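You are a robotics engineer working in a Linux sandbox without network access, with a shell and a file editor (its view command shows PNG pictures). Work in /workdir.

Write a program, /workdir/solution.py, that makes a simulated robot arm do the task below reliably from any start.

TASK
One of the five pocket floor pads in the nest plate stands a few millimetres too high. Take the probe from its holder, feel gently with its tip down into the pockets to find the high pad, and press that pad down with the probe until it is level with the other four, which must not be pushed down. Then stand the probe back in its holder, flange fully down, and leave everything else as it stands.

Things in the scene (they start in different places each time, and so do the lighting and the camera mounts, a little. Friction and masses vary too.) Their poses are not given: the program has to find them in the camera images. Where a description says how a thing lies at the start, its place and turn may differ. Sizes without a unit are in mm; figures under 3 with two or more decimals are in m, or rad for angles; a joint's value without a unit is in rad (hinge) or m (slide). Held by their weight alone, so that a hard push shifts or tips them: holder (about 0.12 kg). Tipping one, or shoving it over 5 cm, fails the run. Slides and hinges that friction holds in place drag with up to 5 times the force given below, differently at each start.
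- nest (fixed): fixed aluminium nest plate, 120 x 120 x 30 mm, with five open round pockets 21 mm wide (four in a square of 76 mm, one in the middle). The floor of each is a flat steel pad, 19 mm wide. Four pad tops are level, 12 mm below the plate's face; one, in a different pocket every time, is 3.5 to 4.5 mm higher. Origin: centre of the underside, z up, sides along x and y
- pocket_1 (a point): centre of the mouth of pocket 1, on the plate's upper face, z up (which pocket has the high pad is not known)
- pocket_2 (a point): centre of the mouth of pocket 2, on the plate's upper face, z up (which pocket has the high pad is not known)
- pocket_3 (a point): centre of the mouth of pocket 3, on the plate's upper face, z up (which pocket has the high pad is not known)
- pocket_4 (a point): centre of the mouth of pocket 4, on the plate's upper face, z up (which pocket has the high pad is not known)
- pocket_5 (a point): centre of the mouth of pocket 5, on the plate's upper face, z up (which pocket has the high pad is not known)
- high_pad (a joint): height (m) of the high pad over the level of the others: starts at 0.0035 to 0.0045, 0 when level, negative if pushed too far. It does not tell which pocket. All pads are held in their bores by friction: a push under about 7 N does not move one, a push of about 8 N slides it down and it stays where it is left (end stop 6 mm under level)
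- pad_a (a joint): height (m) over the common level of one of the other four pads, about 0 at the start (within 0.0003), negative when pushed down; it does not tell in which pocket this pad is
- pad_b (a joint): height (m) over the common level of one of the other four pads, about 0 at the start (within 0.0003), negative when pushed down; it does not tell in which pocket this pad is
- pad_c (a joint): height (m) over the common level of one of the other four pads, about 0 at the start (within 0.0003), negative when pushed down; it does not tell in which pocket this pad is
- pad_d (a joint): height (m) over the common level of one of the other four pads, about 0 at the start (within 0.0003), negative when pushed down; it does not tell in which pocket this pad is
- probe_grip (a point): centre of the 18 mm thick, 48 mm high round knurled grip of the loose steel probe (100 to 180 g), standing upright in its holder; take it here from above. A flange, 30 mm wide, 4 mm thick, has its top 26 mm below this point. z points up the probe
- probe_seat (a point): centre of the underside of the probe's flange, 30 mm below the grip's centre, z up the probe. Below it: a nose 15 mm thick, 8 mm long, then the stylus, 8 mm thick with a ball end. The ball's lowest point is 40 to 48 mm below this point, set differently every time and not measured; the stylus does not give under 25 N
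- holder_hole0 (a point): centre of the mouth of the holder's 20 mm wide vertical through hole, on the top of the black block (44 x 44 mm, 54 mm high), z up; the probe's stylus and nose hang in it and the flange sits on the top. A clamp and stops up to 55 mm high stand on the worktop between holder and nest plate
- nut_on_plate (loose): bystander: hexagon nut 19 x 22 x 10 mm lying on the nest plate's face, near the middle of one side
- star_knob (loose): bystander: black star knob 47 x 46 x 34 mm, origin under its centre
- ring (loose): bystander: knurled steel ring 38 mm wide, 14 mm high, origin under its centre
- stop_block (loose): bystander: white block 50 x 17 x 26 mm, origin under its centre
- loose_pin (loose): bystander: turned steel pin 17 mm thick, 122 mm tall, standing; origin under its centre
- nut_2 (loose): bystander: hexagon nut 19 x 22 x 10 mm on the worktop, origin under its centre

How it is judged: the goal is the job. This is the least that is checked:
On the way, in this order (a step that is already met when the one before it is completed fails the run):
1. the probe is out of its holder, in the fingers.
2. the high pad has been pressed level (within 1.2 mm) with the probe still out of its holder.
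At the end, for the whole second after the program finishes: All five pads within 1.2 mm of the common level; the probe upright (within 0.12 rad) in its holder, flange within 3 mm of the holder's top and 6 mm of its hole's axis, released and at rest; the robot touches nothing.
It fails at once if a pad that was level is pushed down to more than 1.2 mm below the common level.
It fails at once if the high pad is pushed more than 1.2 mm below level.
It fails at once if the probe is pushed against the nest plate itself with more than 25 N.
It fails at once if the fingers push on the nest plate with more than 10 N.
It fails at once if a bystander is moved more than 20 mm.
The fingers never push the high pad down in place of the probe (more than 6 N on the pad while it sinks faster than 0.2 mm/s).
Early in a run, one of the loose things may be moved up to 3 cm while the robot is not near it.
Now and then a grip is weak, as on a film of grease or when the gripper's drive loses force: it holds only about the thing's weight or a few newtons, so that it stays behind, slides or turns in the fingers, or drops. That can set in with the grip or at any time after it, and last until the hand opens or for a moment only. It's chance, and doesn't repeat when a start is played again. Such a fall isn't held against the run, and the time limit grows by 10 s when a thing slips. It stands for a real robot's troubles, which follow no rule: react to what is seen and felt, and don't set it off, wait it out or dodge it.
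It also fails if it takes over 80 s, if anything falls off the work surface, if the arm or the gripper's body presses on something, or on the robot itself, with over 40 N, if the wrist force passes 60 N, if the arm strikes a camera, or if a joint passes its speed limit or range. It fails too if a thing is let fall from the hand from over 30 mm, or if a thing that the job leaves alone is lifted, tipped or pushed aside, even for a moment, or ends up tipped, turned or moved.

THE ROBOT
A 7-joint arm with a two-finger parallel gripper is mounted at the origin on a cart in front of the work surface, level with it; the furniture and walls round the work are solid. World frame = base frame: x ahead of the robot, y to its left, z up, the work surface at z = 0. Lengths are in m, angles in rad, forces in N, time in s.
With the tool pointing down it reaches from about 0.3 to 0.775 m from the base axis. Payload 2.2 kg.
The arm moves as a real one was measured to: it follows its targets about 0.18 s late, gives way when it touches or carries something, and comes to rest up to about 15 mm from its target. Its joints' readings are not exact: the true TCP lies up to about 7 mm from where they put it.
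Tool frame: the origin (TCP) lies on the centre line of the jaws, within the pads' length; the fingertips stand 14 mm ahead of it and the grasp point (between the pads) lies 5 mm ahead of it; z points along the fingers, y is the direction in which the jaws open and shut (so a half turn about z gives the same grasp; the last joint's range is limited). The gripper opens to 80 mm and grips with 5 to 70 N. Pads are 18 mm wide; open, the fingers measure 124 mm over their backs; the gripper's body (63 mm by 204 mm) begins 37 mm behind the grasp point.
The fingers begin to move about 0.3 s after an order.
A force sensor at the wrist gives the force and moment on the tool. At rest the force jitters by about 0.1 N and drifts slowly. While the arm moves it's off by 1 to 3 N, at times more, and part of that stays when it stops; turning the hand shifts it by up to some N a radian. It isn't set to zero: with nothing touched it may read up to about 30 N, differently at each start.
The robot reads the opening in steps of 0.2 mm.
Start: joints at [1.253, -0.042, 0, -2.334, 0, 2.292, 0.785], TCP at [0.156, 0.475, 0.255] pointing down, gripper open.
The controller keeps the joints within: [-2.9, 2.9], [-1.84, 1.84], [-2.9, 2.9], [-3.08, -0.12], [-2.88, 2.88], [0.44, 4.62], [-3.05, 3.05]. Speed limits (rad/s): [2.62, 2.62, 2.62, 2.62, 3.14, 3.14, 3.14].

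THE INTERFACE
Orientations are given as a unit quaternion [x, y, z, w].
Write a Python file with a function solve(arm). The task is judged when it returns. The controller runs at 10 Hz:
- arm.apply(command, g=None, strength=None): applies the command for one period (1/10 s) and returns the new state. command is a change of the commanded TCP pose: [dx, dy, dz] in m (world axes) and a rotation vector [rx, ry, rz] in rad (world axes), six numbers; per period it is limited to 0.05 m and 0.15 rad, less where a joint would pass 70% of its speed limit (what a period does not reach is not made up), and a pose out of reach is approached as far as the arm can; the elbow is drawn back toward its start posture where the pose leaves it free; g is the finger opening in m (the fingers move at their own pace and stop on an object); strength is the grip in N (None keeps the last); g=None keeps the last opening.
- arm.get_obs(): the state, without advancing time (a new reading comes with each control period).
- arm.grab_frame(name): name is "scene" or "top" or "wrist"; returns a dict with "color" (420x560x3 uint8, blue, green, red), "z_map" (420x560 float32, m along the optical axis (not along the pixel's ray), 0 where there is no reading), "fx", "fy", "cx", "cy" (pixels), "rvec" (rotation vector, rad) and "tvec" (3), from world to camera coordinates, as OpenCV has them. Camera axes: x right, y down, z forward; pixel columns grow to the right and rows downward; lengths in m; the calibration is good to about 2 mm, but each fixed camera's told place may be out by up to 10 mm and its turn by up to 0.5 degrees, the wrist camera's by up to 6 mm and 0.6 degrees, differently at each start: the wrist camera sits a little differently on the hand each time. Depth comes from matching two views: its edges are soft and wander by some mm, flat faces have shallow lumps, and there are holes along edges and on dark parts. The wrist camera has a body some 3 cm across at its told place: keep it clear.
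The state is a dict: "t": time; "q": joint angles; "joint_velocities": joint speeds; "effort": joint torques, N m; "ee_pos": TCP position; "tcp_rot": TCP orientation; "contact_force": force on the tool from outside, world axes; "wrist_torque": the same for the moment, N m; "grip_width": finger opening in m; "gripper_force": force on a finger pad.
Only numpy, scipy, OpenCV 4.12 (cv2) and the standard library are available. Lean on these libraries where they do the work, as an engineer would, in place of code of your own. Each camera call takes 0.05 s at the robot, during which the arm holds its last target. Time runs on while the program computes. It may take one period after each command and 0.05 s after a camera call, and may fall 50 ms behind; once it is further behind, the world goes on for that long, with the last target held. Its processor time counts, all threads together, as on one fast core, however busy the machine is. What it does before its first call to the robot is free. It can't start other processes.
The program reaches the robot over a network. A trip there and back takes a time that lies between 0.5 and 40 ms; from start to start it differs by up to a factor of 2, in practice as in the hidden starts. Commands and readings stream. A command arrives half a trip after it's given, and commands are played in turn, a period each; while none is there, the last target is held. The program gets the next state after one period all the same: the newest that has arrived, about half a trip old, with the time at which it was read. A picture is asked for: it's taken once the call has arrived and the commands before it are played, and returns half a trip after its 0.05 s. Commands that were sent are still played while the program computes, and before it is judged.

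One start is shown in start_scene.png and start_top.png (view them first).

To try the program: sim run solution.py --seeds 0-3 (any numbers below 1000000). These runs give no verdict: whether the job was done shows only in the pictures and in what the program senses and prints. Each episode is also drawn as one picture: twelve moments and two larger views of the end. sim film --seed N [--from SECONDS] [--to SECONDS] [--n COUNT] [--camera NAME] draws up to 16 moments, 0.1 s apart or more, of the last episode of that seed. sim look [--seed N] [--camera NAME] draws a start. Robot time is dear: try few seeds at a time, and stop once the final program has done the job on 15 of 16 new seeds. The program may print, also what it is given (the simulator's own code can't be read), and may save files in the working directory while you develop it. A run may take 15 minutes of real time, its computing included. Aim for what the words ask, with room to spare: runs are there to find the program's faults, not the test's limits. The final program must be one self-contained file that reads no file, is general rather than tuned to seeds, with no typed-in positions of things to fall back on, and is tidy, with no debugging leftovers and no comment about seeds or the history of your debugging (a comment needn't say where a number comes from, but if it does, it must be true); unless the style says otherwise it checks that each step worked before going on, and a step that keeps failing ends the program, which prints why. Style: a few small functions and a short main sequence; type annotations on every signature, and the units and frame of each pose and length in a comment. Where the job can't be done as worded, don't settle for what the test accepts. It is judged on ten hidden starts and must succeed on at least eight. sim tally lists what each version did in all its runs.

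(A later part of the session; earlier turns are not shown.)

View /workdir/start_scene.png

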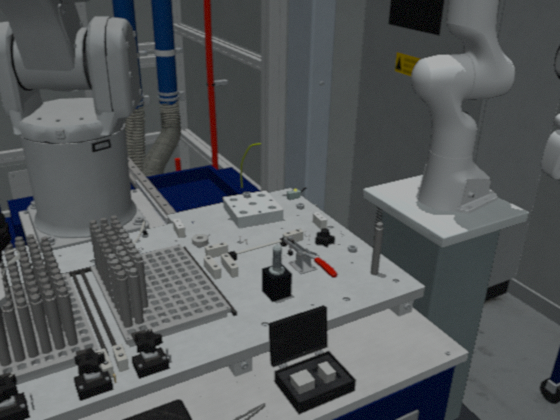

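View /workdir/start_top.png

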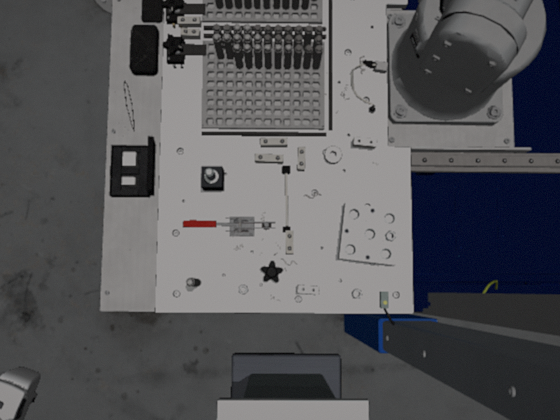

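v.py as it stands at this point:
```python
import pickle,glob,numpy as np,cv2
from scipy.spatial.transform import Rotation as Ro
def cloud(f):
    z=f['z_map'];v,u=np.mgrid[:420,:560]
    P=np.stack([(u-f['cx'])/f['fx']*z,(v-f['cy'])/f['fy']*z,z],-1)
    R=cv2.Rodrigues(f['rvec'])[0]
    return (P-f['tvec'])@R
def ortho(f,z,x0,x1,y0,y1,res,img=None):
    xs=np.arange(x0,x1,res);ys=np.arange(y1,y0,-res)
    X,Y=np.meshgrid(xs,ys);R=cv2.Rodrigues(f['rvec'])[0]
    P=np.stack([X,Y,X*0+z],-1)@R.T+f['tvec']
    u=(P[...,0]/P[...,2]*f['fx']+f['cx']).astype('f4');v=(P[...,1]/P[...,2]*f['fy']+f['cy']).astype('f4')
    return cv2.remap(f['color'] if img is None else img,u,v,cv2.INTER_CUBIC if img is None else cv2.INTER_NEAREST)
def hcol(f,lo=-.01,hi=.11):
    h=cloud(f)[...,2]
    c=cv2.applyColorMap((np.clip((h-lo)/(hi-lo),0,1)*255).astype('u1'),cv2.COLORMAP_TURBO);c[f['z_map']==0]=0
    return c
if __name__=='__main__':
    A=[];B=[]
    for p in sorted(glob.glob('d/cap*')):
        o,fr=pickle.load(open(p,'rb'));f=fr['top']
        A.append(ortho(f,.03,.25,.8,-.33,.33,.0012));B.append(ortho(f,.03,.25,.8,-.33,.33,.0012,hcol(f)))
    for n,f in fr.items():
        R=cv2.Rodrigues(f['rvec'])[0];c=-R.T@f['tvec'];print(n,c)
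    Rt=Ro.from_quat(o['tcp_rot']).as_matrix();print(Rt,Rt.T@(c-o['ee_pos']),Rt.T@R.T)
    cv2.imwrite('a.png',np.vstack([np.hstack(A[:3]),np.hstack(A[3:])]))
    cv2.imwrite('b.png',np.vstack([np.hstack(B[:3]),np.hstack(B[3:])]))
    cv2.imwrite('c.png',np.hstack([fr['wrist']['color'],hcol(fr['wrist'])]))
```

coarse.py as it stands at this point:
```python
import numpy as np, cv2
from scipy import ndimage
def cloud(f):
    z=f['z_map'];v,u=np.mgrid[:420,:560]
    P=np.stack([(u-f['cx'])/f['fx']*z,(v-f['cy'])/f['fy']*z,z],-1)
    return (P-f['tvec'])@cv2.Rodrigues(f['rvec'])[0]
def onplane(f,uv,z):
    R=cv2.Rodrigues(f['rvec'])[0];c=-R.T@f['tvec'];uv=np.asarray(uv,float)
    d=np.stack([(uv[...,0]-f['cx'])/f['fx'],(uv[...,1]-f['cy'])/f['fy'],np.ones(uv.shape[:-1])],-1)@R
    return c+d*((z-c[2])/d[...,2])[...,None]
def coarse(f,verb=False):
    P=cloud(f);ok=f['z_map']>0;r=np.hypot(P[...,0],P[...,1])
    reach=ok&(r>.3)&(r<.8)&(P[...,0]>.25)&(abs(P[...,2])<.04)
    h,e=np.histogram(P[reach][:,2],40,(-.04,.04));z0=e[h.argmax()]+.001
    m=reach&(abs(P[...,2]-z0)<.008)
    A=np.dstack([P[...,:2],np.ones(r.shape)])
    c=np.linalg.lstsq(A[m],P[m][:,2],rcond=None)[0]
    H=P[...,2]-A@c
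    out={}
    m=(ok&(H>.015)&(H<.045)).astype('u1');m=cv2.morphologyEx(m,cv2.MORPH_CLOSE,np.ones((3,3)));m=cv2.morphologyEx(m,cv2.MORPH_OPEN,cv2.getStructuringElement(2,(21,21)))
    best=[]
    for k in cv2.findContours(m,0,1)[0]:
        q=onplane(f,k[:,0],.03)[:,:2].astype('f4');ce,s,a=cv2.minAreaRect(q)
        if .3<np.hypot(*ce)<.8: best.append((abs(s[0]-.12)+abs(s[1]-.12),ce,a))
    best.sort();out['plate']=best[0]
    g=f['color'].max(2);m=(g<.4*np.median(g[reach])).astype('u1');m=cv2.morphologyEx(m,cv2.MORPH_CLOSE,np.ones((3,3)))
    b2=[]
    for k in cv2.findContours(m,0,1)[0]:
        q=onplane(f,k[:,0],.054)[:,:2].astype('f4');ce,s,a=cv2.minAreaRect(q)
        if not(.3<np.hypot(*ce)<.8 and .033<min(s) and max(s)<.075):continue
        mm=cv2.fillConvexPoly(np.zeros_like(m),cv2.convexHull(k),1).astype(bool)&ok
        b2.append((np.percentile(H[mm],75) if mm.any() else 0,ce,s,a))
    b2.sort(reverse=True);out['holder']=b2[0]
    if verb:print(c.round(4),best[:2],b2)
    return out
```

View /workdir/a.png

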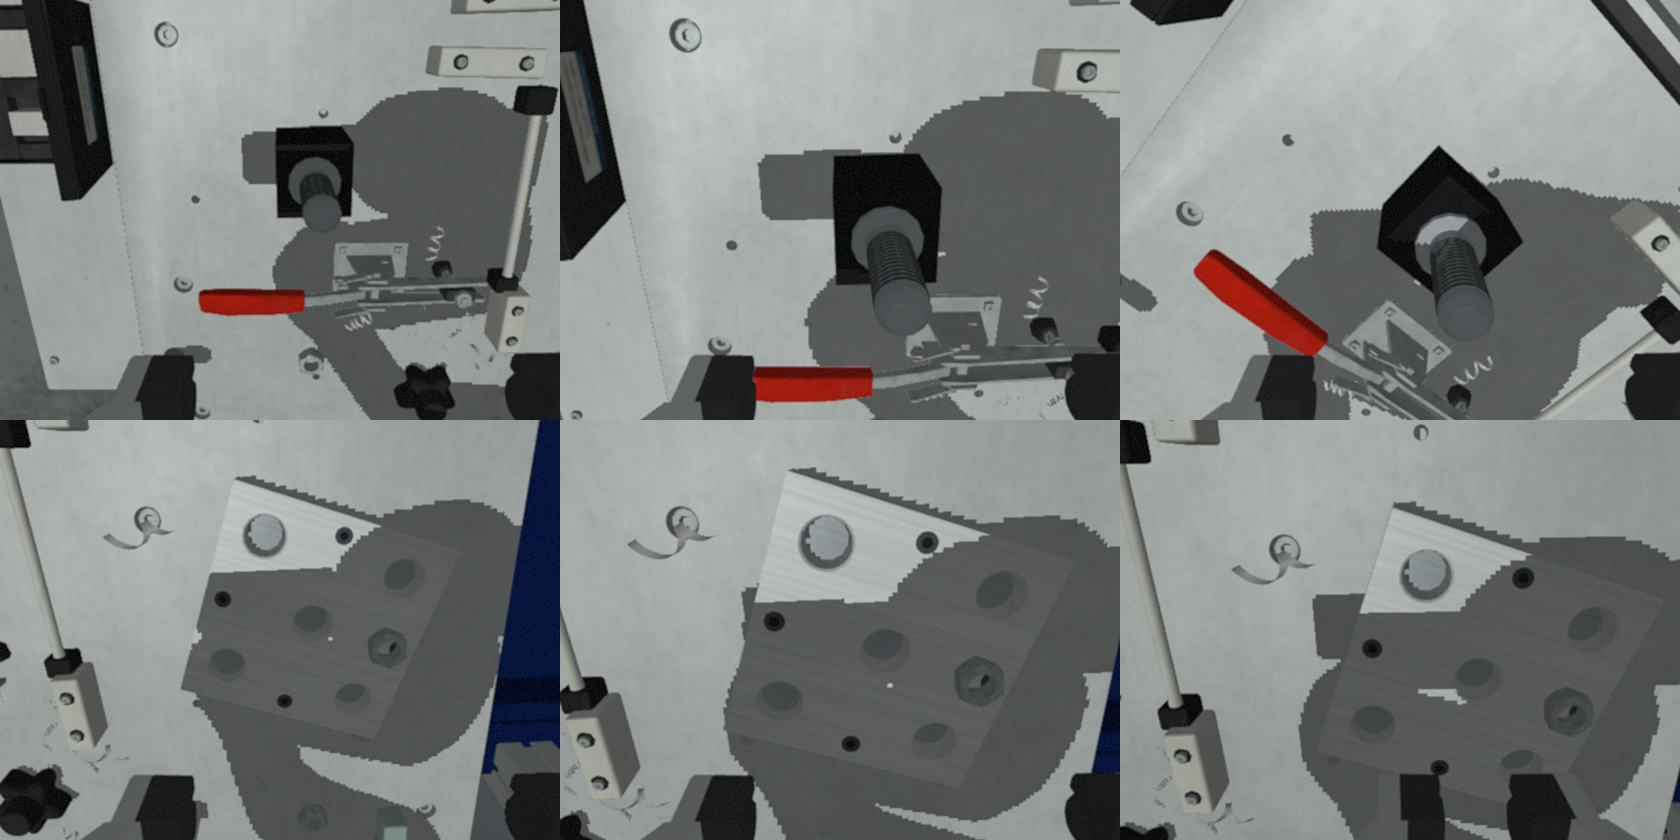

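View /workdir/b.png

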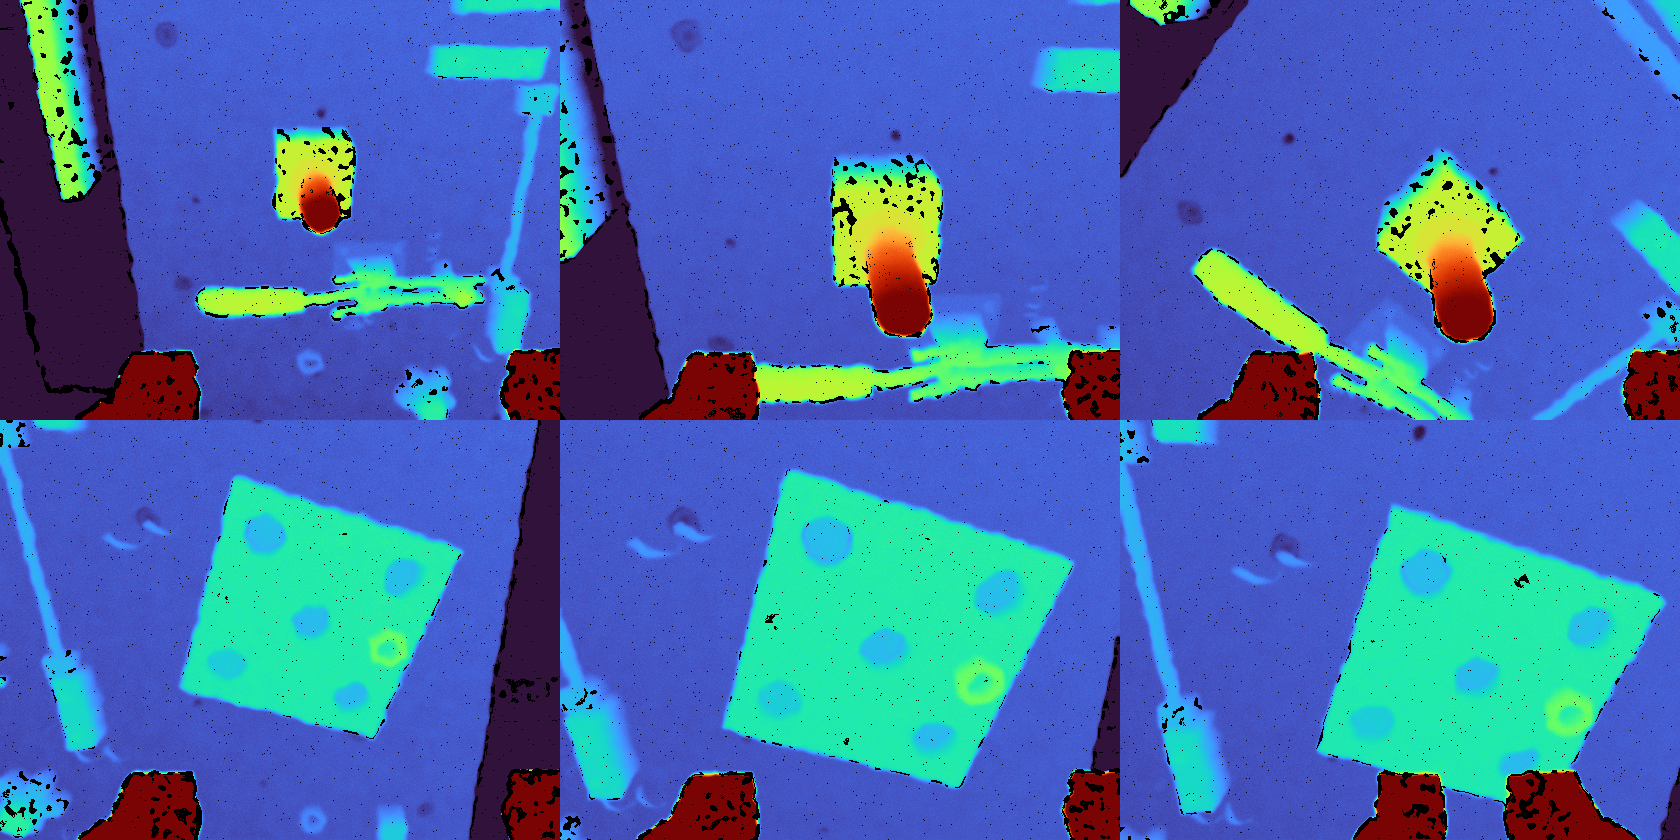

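```bash
cd /workdir; cat > v3.py <<'E'
from v import *
np.set_printoptions(precision=2,suppress=True,linewidth=200)
def toolpts(f,o):
    P=cloud(f)[f['z_map']>0];return Ro.from_quat(o['tcp_rot']).inv().apply(P-o['ee_pos'])*1e3
def plot(T,a,b,r):
    im=np.zeros((400,600,3),'u1');u=((T[:,a]-r[0])*5).astype(int);v=((T[:,b]-r[1])*5).astype(int);m=(u>=0)&(u<600)&(v>=0)&(v<400)
    for k in range(-100,100,10):
        cv2.line(im,((k-r[0])*5,0),((k-r[0])*5,400),(0,0,150) if k==0 else (60,60,60));cv2.line(im,(0,(k-r[1])*5),(600,(k-r[1])*5),(0,0,150) if k==0 else (60,60,60))
    im[v[m],u[m]]=255;return im
if __name__=='__main__':
  rows=[]
  for p in sorted(glob.glob('d/ex1*')):
    L,F,top=pickle.load(open(p,'rb'))
    for n in('h22','closed'):
        T=toolpts(*F[n]);T=T[T[:,2]<35]
        rows.append(np.hstack([plot(T,1,2,(-60,-40)),plot(T,1,0,(-60,-40)),plot(T,0,2,(-60,-40))]))
    if F['h22'][1]['ee_pos'][0]>.4:
      for n,(f,o) in F.items():
        P=cloud(f)[f['z_map']>0];h,e=np.histogram(P[:,2],60,(-.02,.02));z0=e[h.argmax()];m=abs(P[:,2]-z0)<.004
        for i in range(3):
            A=np.c_[P[:,:2]-o['ee_pos'][:2],np.ones(len(P))];c=np.linalg.lstsq(A[m],P[m,2],rcond=None)[0];H=P[:,2]-A@c;m=abs(H)<.002
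        print(n,c*1e3,H[m].std()*1e3,'plate',np.median(H[abs(H-.03)<.003])*1e3)
        m=(abs(H-.106)<.004)&(np.hypot(*(P[:,:2]-o['ee_pos'][:2]).T)<.03)
        if n[0]=='h':print('  top',np.median(H[m])*1e3,P[m].mean(0)*1e3,m.sum(),np.median(H[abs(H-.054)<.003])*1e3)
  cv2.imwrite('a.png',np.vstack(rows))
E
python3 v3.py
```

View /workdir/a.png

```text
h22 [16.45 -5.59  2.26] 0.737817342699829 plate 28.65306740326319
  top 108.37934639130994 [605.19 153.9  109.96] 718 53.70121699823865
h15 [16.06 -3.19  2.4 ] 0.6771037717494917 plate 29.33018574020258
  top 107.87042167782887 [604.6  154.69 109.71] 1668 53.86005014736366
h15r [11.02 -5.85  2.17] 0.6732317350984703 plate 29.204645289264622
  top 107.81619425058035 [605.   155.67 109.49] 1717 53.69672028560344
p18 [ 8.33 -8.13  2.24] 0.7014145386281171 plate 30.010244873706466
p13 [ 8.82 -6.75  2.32] 0.6604734632261442 plate 30.006415228537186
closed [ 9.51 -6.98  2.18] 0.6685629687814079 plate 29.977326157198355
```

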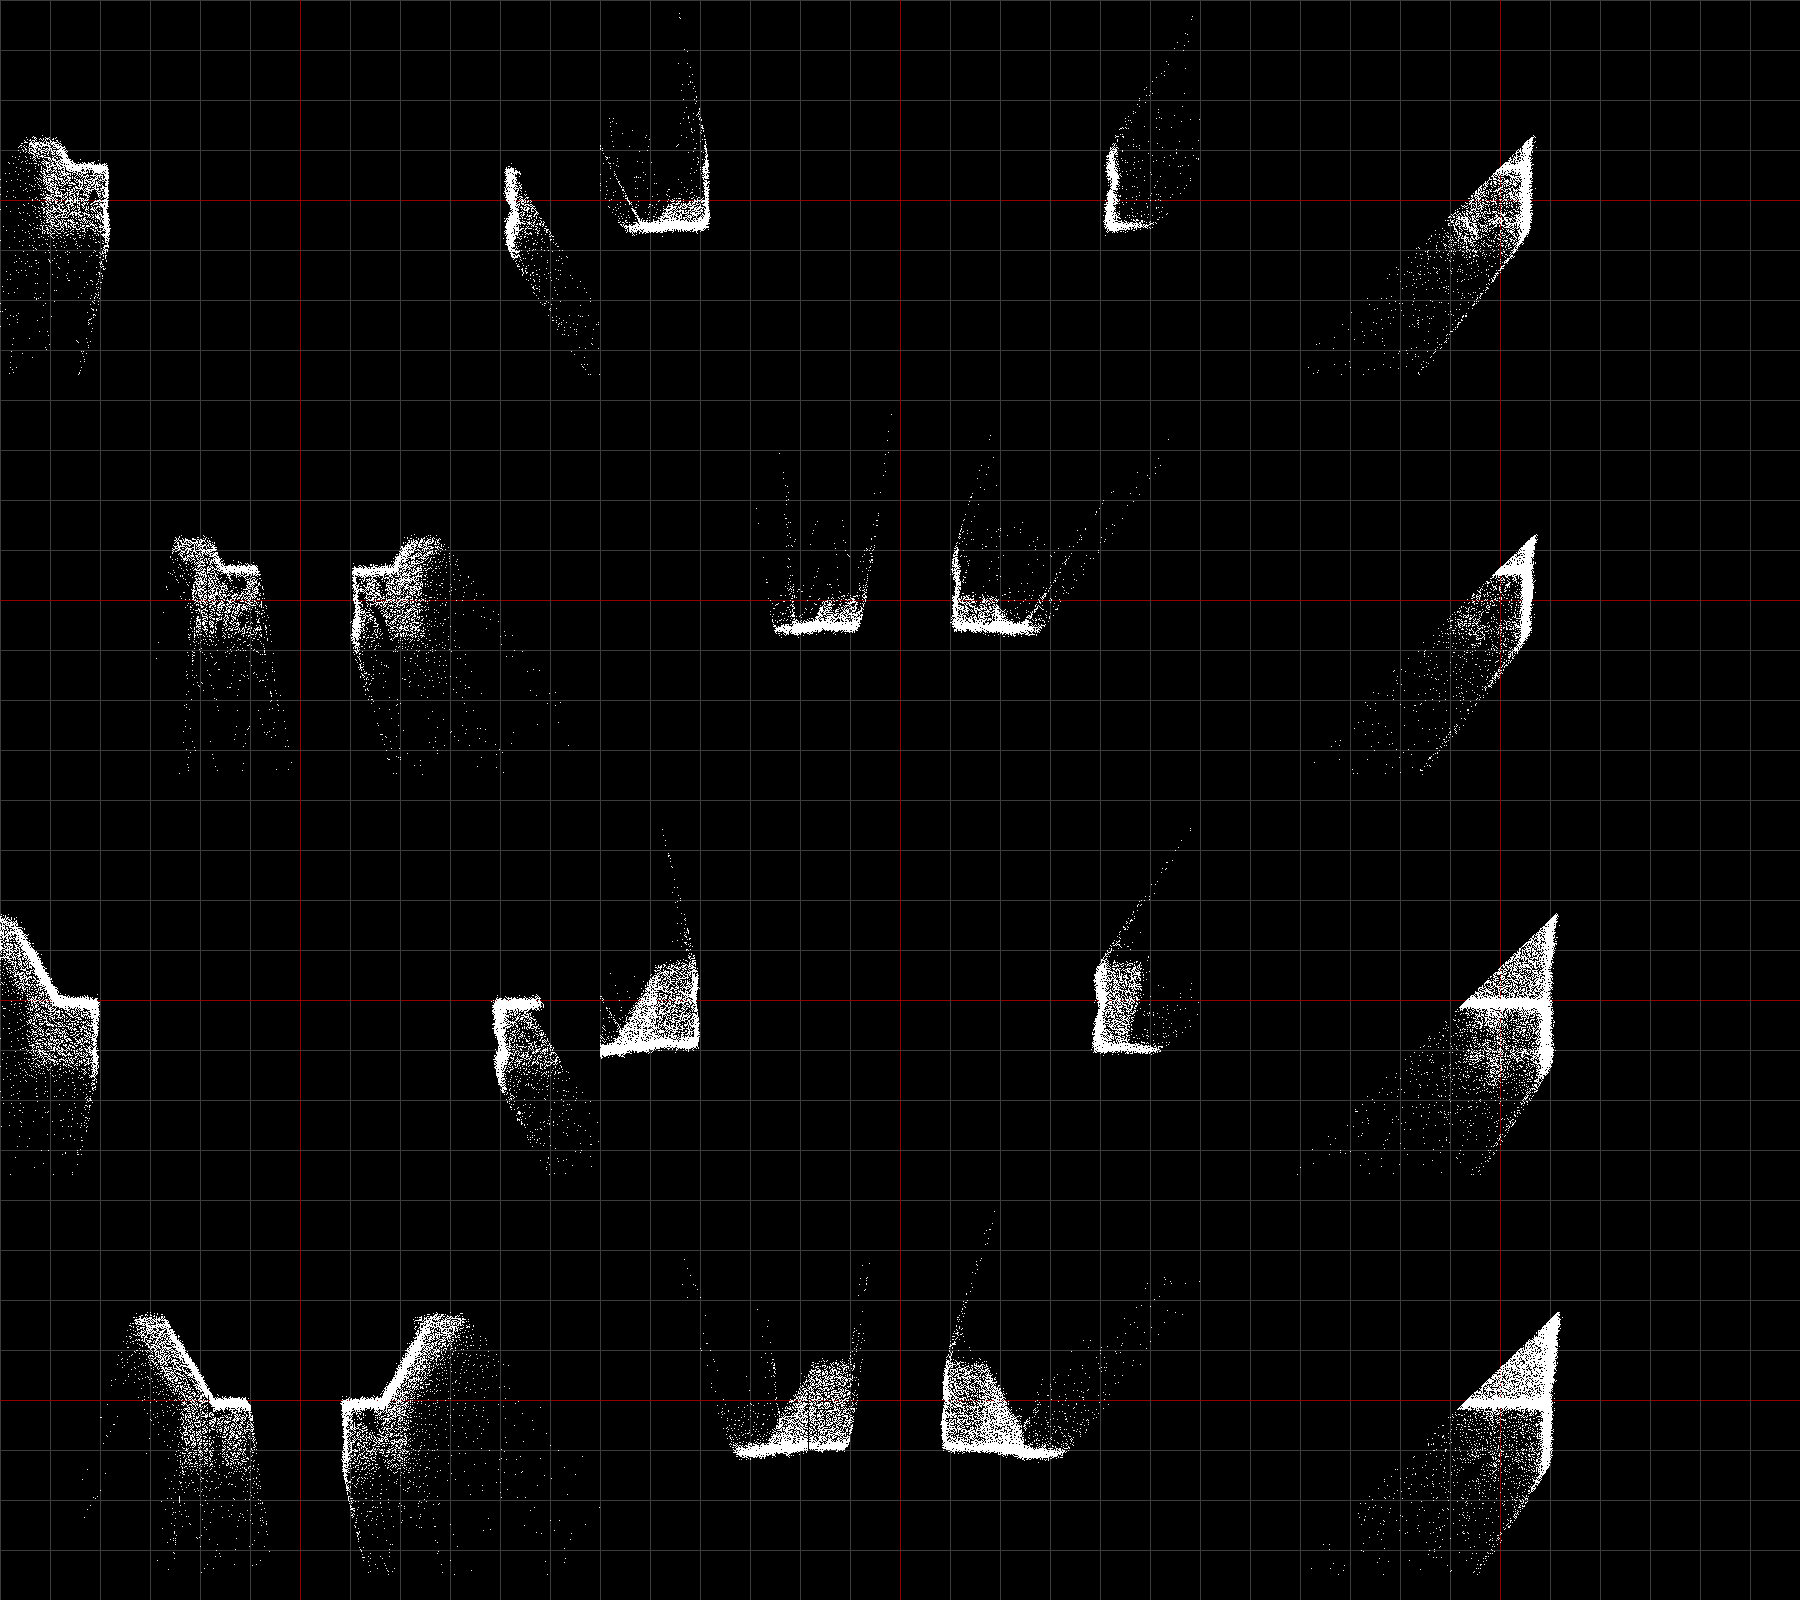

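```bash
cd /workdir; cat > v4.py <<'E'
from v3 import *
from scipy.optimize import least_squares
def clean(f):
    z=f['z_map'].copy();k=np.ones((3,3),'u1')
    hi=cv2.dilate(z,k);lo=cv2.erode(np.where(z>0,z,9).astype('f4'),k)
    z[hi-lo>.004]=0;return dict(f,z_map=z)
def fing(T):
    T=T[(T[:,2]<25)&(abs(T[:,1])<60)]
    l=np.percentile(T[T[:,1]<0,1],99);r=np.percentile(T[T[:,1]>0,1],1)
    y=(l+r)/2;d=abs(T[:,1]-y)-(r-l)/2;B=T[(d>1.5)&(d<6)]
    return np.percentile(B[:,0],80),y,np.percentile(B[:,2],10),r-l,len(B)
def sdf(P,p):
    r=np.hypot(P[:,0]-p[0],P[:,1]-p[1]);h=P[:,2]-p[2]
    def cyl(R,a,b):
        u=r-R;w=np.maximum(a-h,h-b);return np.hypot(np.maximum(u,0),np.maximum(w,0))+np.minimum(np.maximum(u,w),0)
    return np.minimum(cyl(9,0,54),cyl(15,0,4))
if __name__=='__main__':
  for p in sorted(glob.glob('d/cap*')):
    o,fr=pickle.load(open(p,'rb'));print(np.array(fing(toolpts(clean(fr['wrist']),o))))
  for p in sorted(glob.glob('d/ex1*')):
    L,F,top=pickle.load(open(p,'rb'))
    for n,(f,o) in F.items():
        print(n,np.array(fing(toolpts(clean(f),o))),o['grip_width'])
        if n[0]=='h' and o['ee_pos'][0]>.4:
            P=cloud(f)[clean(f)['z_map']>0]*1e3;P=P[(np.hypot(*(P[:,:2]-o['ee_pos'][:2]*1e3).T)<20)&(P[:,2]>65)&(P[:,2]<120)]
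            s=least_squares(lambda p:sdf(P,p),P.mean(0)*[1,1,0]+[0,0,56],loss='cauchy',f_scale=.7);print('   ',s.x,np.median(abs(s.fun)))
E
python3 v4.py
```

```text
[   4.27   -0.19   -4.34   78.98 2783.  ]
[   5.38    1.28   -6.28   79.1  2491.  ]
[   9.1    -0.37   -7.04   78.95 3004.  ]
[   6.6    -4.68   -5.79   78.9  3157.  ]
[   8.96   -0.75    0.28   79.36 4200.  ]
[  12.21    0.53   -2.08   79.03 3943.  ]
h22 [   5.36    1.39   -6.55   79.51 2097.  ] 0.080422
    [602.18 152.15  58.23] 0.5142161006536039
h15 [   5.46    1.26   -6.24   79.36 2162.  ] 0.080422
    [600.86 153.52  58.36] 0.4313505485187754
h15r [   5.42    1.25   -6.4    79.23 2148.  ] 0.080422
    [602.93 152.06  58.16] 0.336907215127523
p18 [   5.45    1.33   -6.18   79.39 1965.  ] 0.080422
p13 [   5.32    1.26   -6.29   79.37 2192.  ] 0.080422
closed [   5.57    1.09   -6.36   19.07 1906.  ] 0.018328
h22 [   9.06   -0.82    0.18   79.42 4024.  ] 0.080422
h15 [   9.01   -0.81    0.28   79.56 4044.  ] 0.080422
h15r [   9.05   -0.81    0.26   79.35 4111.  ] 0.080422
p18 [   8.93   -0.71    0.16   79.16 3608.  ] 0.080422
p13 [   9.03   -0.71    0.21   79.21 3714.  ] 0.080422
closed [   9.22   -0.9     0.16   19.24 3186.  ] 0.018328
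```

```bash
cd /workdir; cat > log_tail.py <<'E'


import pickle as _pk, time as _tm, traceback as _tb
_solve = solve
class _Rec:
    def __init__(s, arm): s.a = arm; s.L = []; s.F = []; s.c = np.zeros(3)
    def get_obs(s): return s.a.get_obs()
    def apply(s, c, g=None, strength=None):
        o = s.a.apply(c, g, strength); s.c = s.c + c[:3]; s.L.append(dict(o, cmd=s.c + s.p0)); return o
    def grab_frame(s, n):
        f = s.a.grab_frame(n); s.F.append((n, f, s.a.get_obs())); return f
def solve(arm):
    r = _Rec(arm); r.p0 = arm.get_obs()['ee_pos'].copy(); key = '%+.0f' % arm.get_obs()['contact_force'][2]
    try: _solve(r)
    except Exception: print(_tb.format_exc())
    n = 'd/r%d.pkl' % (int(_tm.time() * 1000) % 10**8); print(n); _pk.dump((r.L, r.F), open(n, 'wb'))
E
sed -i 's/b2.sort(reverse=True)/b2=[b for b in b2 if b[0]<.12];b2.sort(reverse=True)/' coarse.py
cat coarse.py > ex2.py; cat >> ex2.py <<'E'
from scipy.spatial.transform import Rotation as Ro
from scipy.optimize import least_squares
DOWN=Ro.from_euler('x',np.pi)
def pts(f):
    z=f['z_map'];k=np.ones((3,3),'u1')
    ok=(z>0)&(cv2.dilate(z,k)-cv2.erode(np.where(z>0,z,9).astype('f4'),k)<.004)
    return cloud(f)[ok]
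def sdf(P,p):
    r=np.hypot(P[:,0]-p[0],P[:,1]-p[1]);h=P[:,2]-p[2]
    def cyl(R,a,b):
        u=r-R;w=np.maximum(a-h,h-b);return np.hypot(np.maximum(u,0),np.maximum(w,0))+np.minimum(np.maximum(u,w),0)
    return np.minimum(cyl(.009,0,.056),cyl(.015,0,.004))
class H:
    def __init__(s,arm):
        s.arm=arm;s.o=arm.get_obs();s.cmd=s.o['ee_pos'].copy();s.R=Ro.from_quat(s.o['tcp_rot']);s.b=np.zeros(3);s.h=[s.cmd.copy()]*2
    def step(s,p,R=None,gain=(.3,.3,.3),g=None,st=None):
        R=R or s.R;c=p+s.b
        s.o=s.arm.apply(np.r_[c-s.cmd,(R*s.R.inv()).as_rotvec()],g,st);s.cmd=c;s.R=R
        s.h.append(np.array(p));s.b=s.b+np.array(gain)*np.clip(s.h[-3]-s.o['ee_pos'],-.005,.005)
    def move(s,p,R=None,v=.25,w=8,g=None):
        R=R or s.R;p0=s.h[-1];R0=s.R;rv=(R*R0.inv()).as_rotvec();p=np.array(p)
        n=int(np.linalg.norm(p-p0)/v*10)+4
        for i in range(1,n+1):
            a=.5-.5*np.cos(np.pi*i/n);s.step(p0+a*(p-p0),Ro.from_rotvec(rv*a)*R0,(.2,.2,.1) if np.linalg.norm((p-p0)[:2])<.01 else (0,0,0),g)
        for i in range(w):s.step(p,gain=(.3,)*3 if i>1 else (0,0,0))
def solve(arm):
    h=H(arm);c=coarse(arm.grab_frame('top'));ho=np.array(c['holder'][1]);pl=np.array(c['plate'][1])
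    h.move([*ho,.15],DOWN,g=.05)
    P=pts(arm.grab_frame('wrist'));o=arm.get_obs();R=Ro.from_quat(o['tcp_rot'])
    T=R.inv().apply(P-o['ee_pos']);T=T[(T[:,2]<.022)&(abs(T[:,1])<.06)]
    l=np.percentile(T[T[:,1]<0,1],99);r=np.percentile(T[T[:,1]>0,1],1)
    y=(l+r)/2;d=abs(T[:,1]-y)-(r-l)/2;B=T[(d>.0015)&(d<.006)]
    off=np.array([np.percentile(B[:,0],80)-.009,y,np.percentile(B[:,2],10)+.004]);print('off',off)
    P=P-R.apply(off);Q=P[(np.hypot(*(P[:,:2]-ho).T)<.03)&(P[:,2]>.068)&(P[:,2]<.12)][::4]
    p=least_squares(lambda p:sdf(Q,p),Q.mean(0)*[1,1,0]+[0,0,.054],loss='cauchy',f_scale=.0007).x;print(p)
    h.move([*p[:2],.14],w=4);h.move(p+[0,0,.035],v=.08,w=10);arm.grab_frame('wrist')
    for i in range(10):h.step(h.h[-1],g=0.,st=70)
    arm.grab_frame('wrist');print(h.o['grip_width'],h.o['gripper_force'])
    h.move([*p[:2],.165],v=.08,w=4);arm.grab_frame('wrist')
    h.move([*(pl-[.04,0]),.165],w=6)
    P=pts(arm.grab_frame('wrist'))-R.apply(off)
    m=(np.hypot(*(P[:,:2]-pl).T)<.05)&(P[:,2]<.05);zf=np.median(P[m,2])
    Q=P[(np.hypot(*(P[:,:2]-pl).T)<.022)&(P[:,2]<zf-.004)];c=Q.mean(0);print(zf,c)
    for v in (.0005,.001,.002):
        h.move([*c[:2],zf+.088],v=.1,w=6);arm.grab_frame('wrist');f0=h.o['contact_force'][2]
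        for i in range(100):
            h.step(h.h[-1]-[0,0,v],gain=(.3,.3,0))
            if h.o['contact_force'][2]-f0>2.5:break
        for i in range(6):h.step(h.h[-1],gain=(0,0,0))
        arm.grab_frame('wrist')
    for i in range(60):
        h.step(h.h[-1]-[0,0,.0005],gain=(.3,.3,0))
        if h.o['contact_force'][2]-f0>12:break
    for i in range(6):h.step(h.h[-1],gain=(0,0,0))
    arm.grab_frame('wrist')
    h.move([*c[:2],.165],v=.1,w=2);h.move([*p[:2],.165],w=8);arm.grab_frame('wrist')
    h.move([*p[:2],.11],v=.08,w=8);arm.grab_frame('wrist');f0=h.o['contact_force'][2]
    for i in range(60):
        h.step(h.h[-1]-[0,0,.001],gain=(.3,.3,0))
        if h.o['contact_force'][2]-f0>4:break
    arm.grab_frame('wrist')
    for i in range(10):h.step(h.h[-1],g=.05,gain=(0,0,0))
    h.move([*p[:2],.16]);arm.grab_frame('wrist')
E
cat ex2.py log_tail.py > t.py; sim run t.py --seeds 0-1
```

```text
seed 0: ran (44.6 s, 0.12 s of it while the program computed)
  peaks (forces smoothed over 0.04 s; joint_speed as a share of its limit): {'wrist_N': 10.79, 'joint_speed': 0.18}
  printed:
    off [-0.0040649   0.00133044 -0.00257028]
    [0.60487537 0.15497703 0.05377881]
    0.016748 69.9659563601017
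    0.030038459548615296 [ 0.53779851 -0.13967651  0.01827602]
    d/r17865609.pkl
seed 1: ran (43.37 s)
  peaks (forces smoothed over 0.04 s; joint_speed as a share of its limit): {'wrist_N': 10.45, 'joint_speed': 0.18}
  printed:
    off [-0.0029319  -0.00473161 -0.00205018]
    [0.60856109 0.1377378  0.05441587]
    0.016748 69.9521242082119
    0.030328660903998977 [ 0.54320623 -0.16657578  0.01827613]
    d/r17868092.pkl
seed 0 drawn, picture: /workdir/pics/film_10_0.png
seed 1 drawn, picture: /workdir/pics/film_10_1.png
2 run
```

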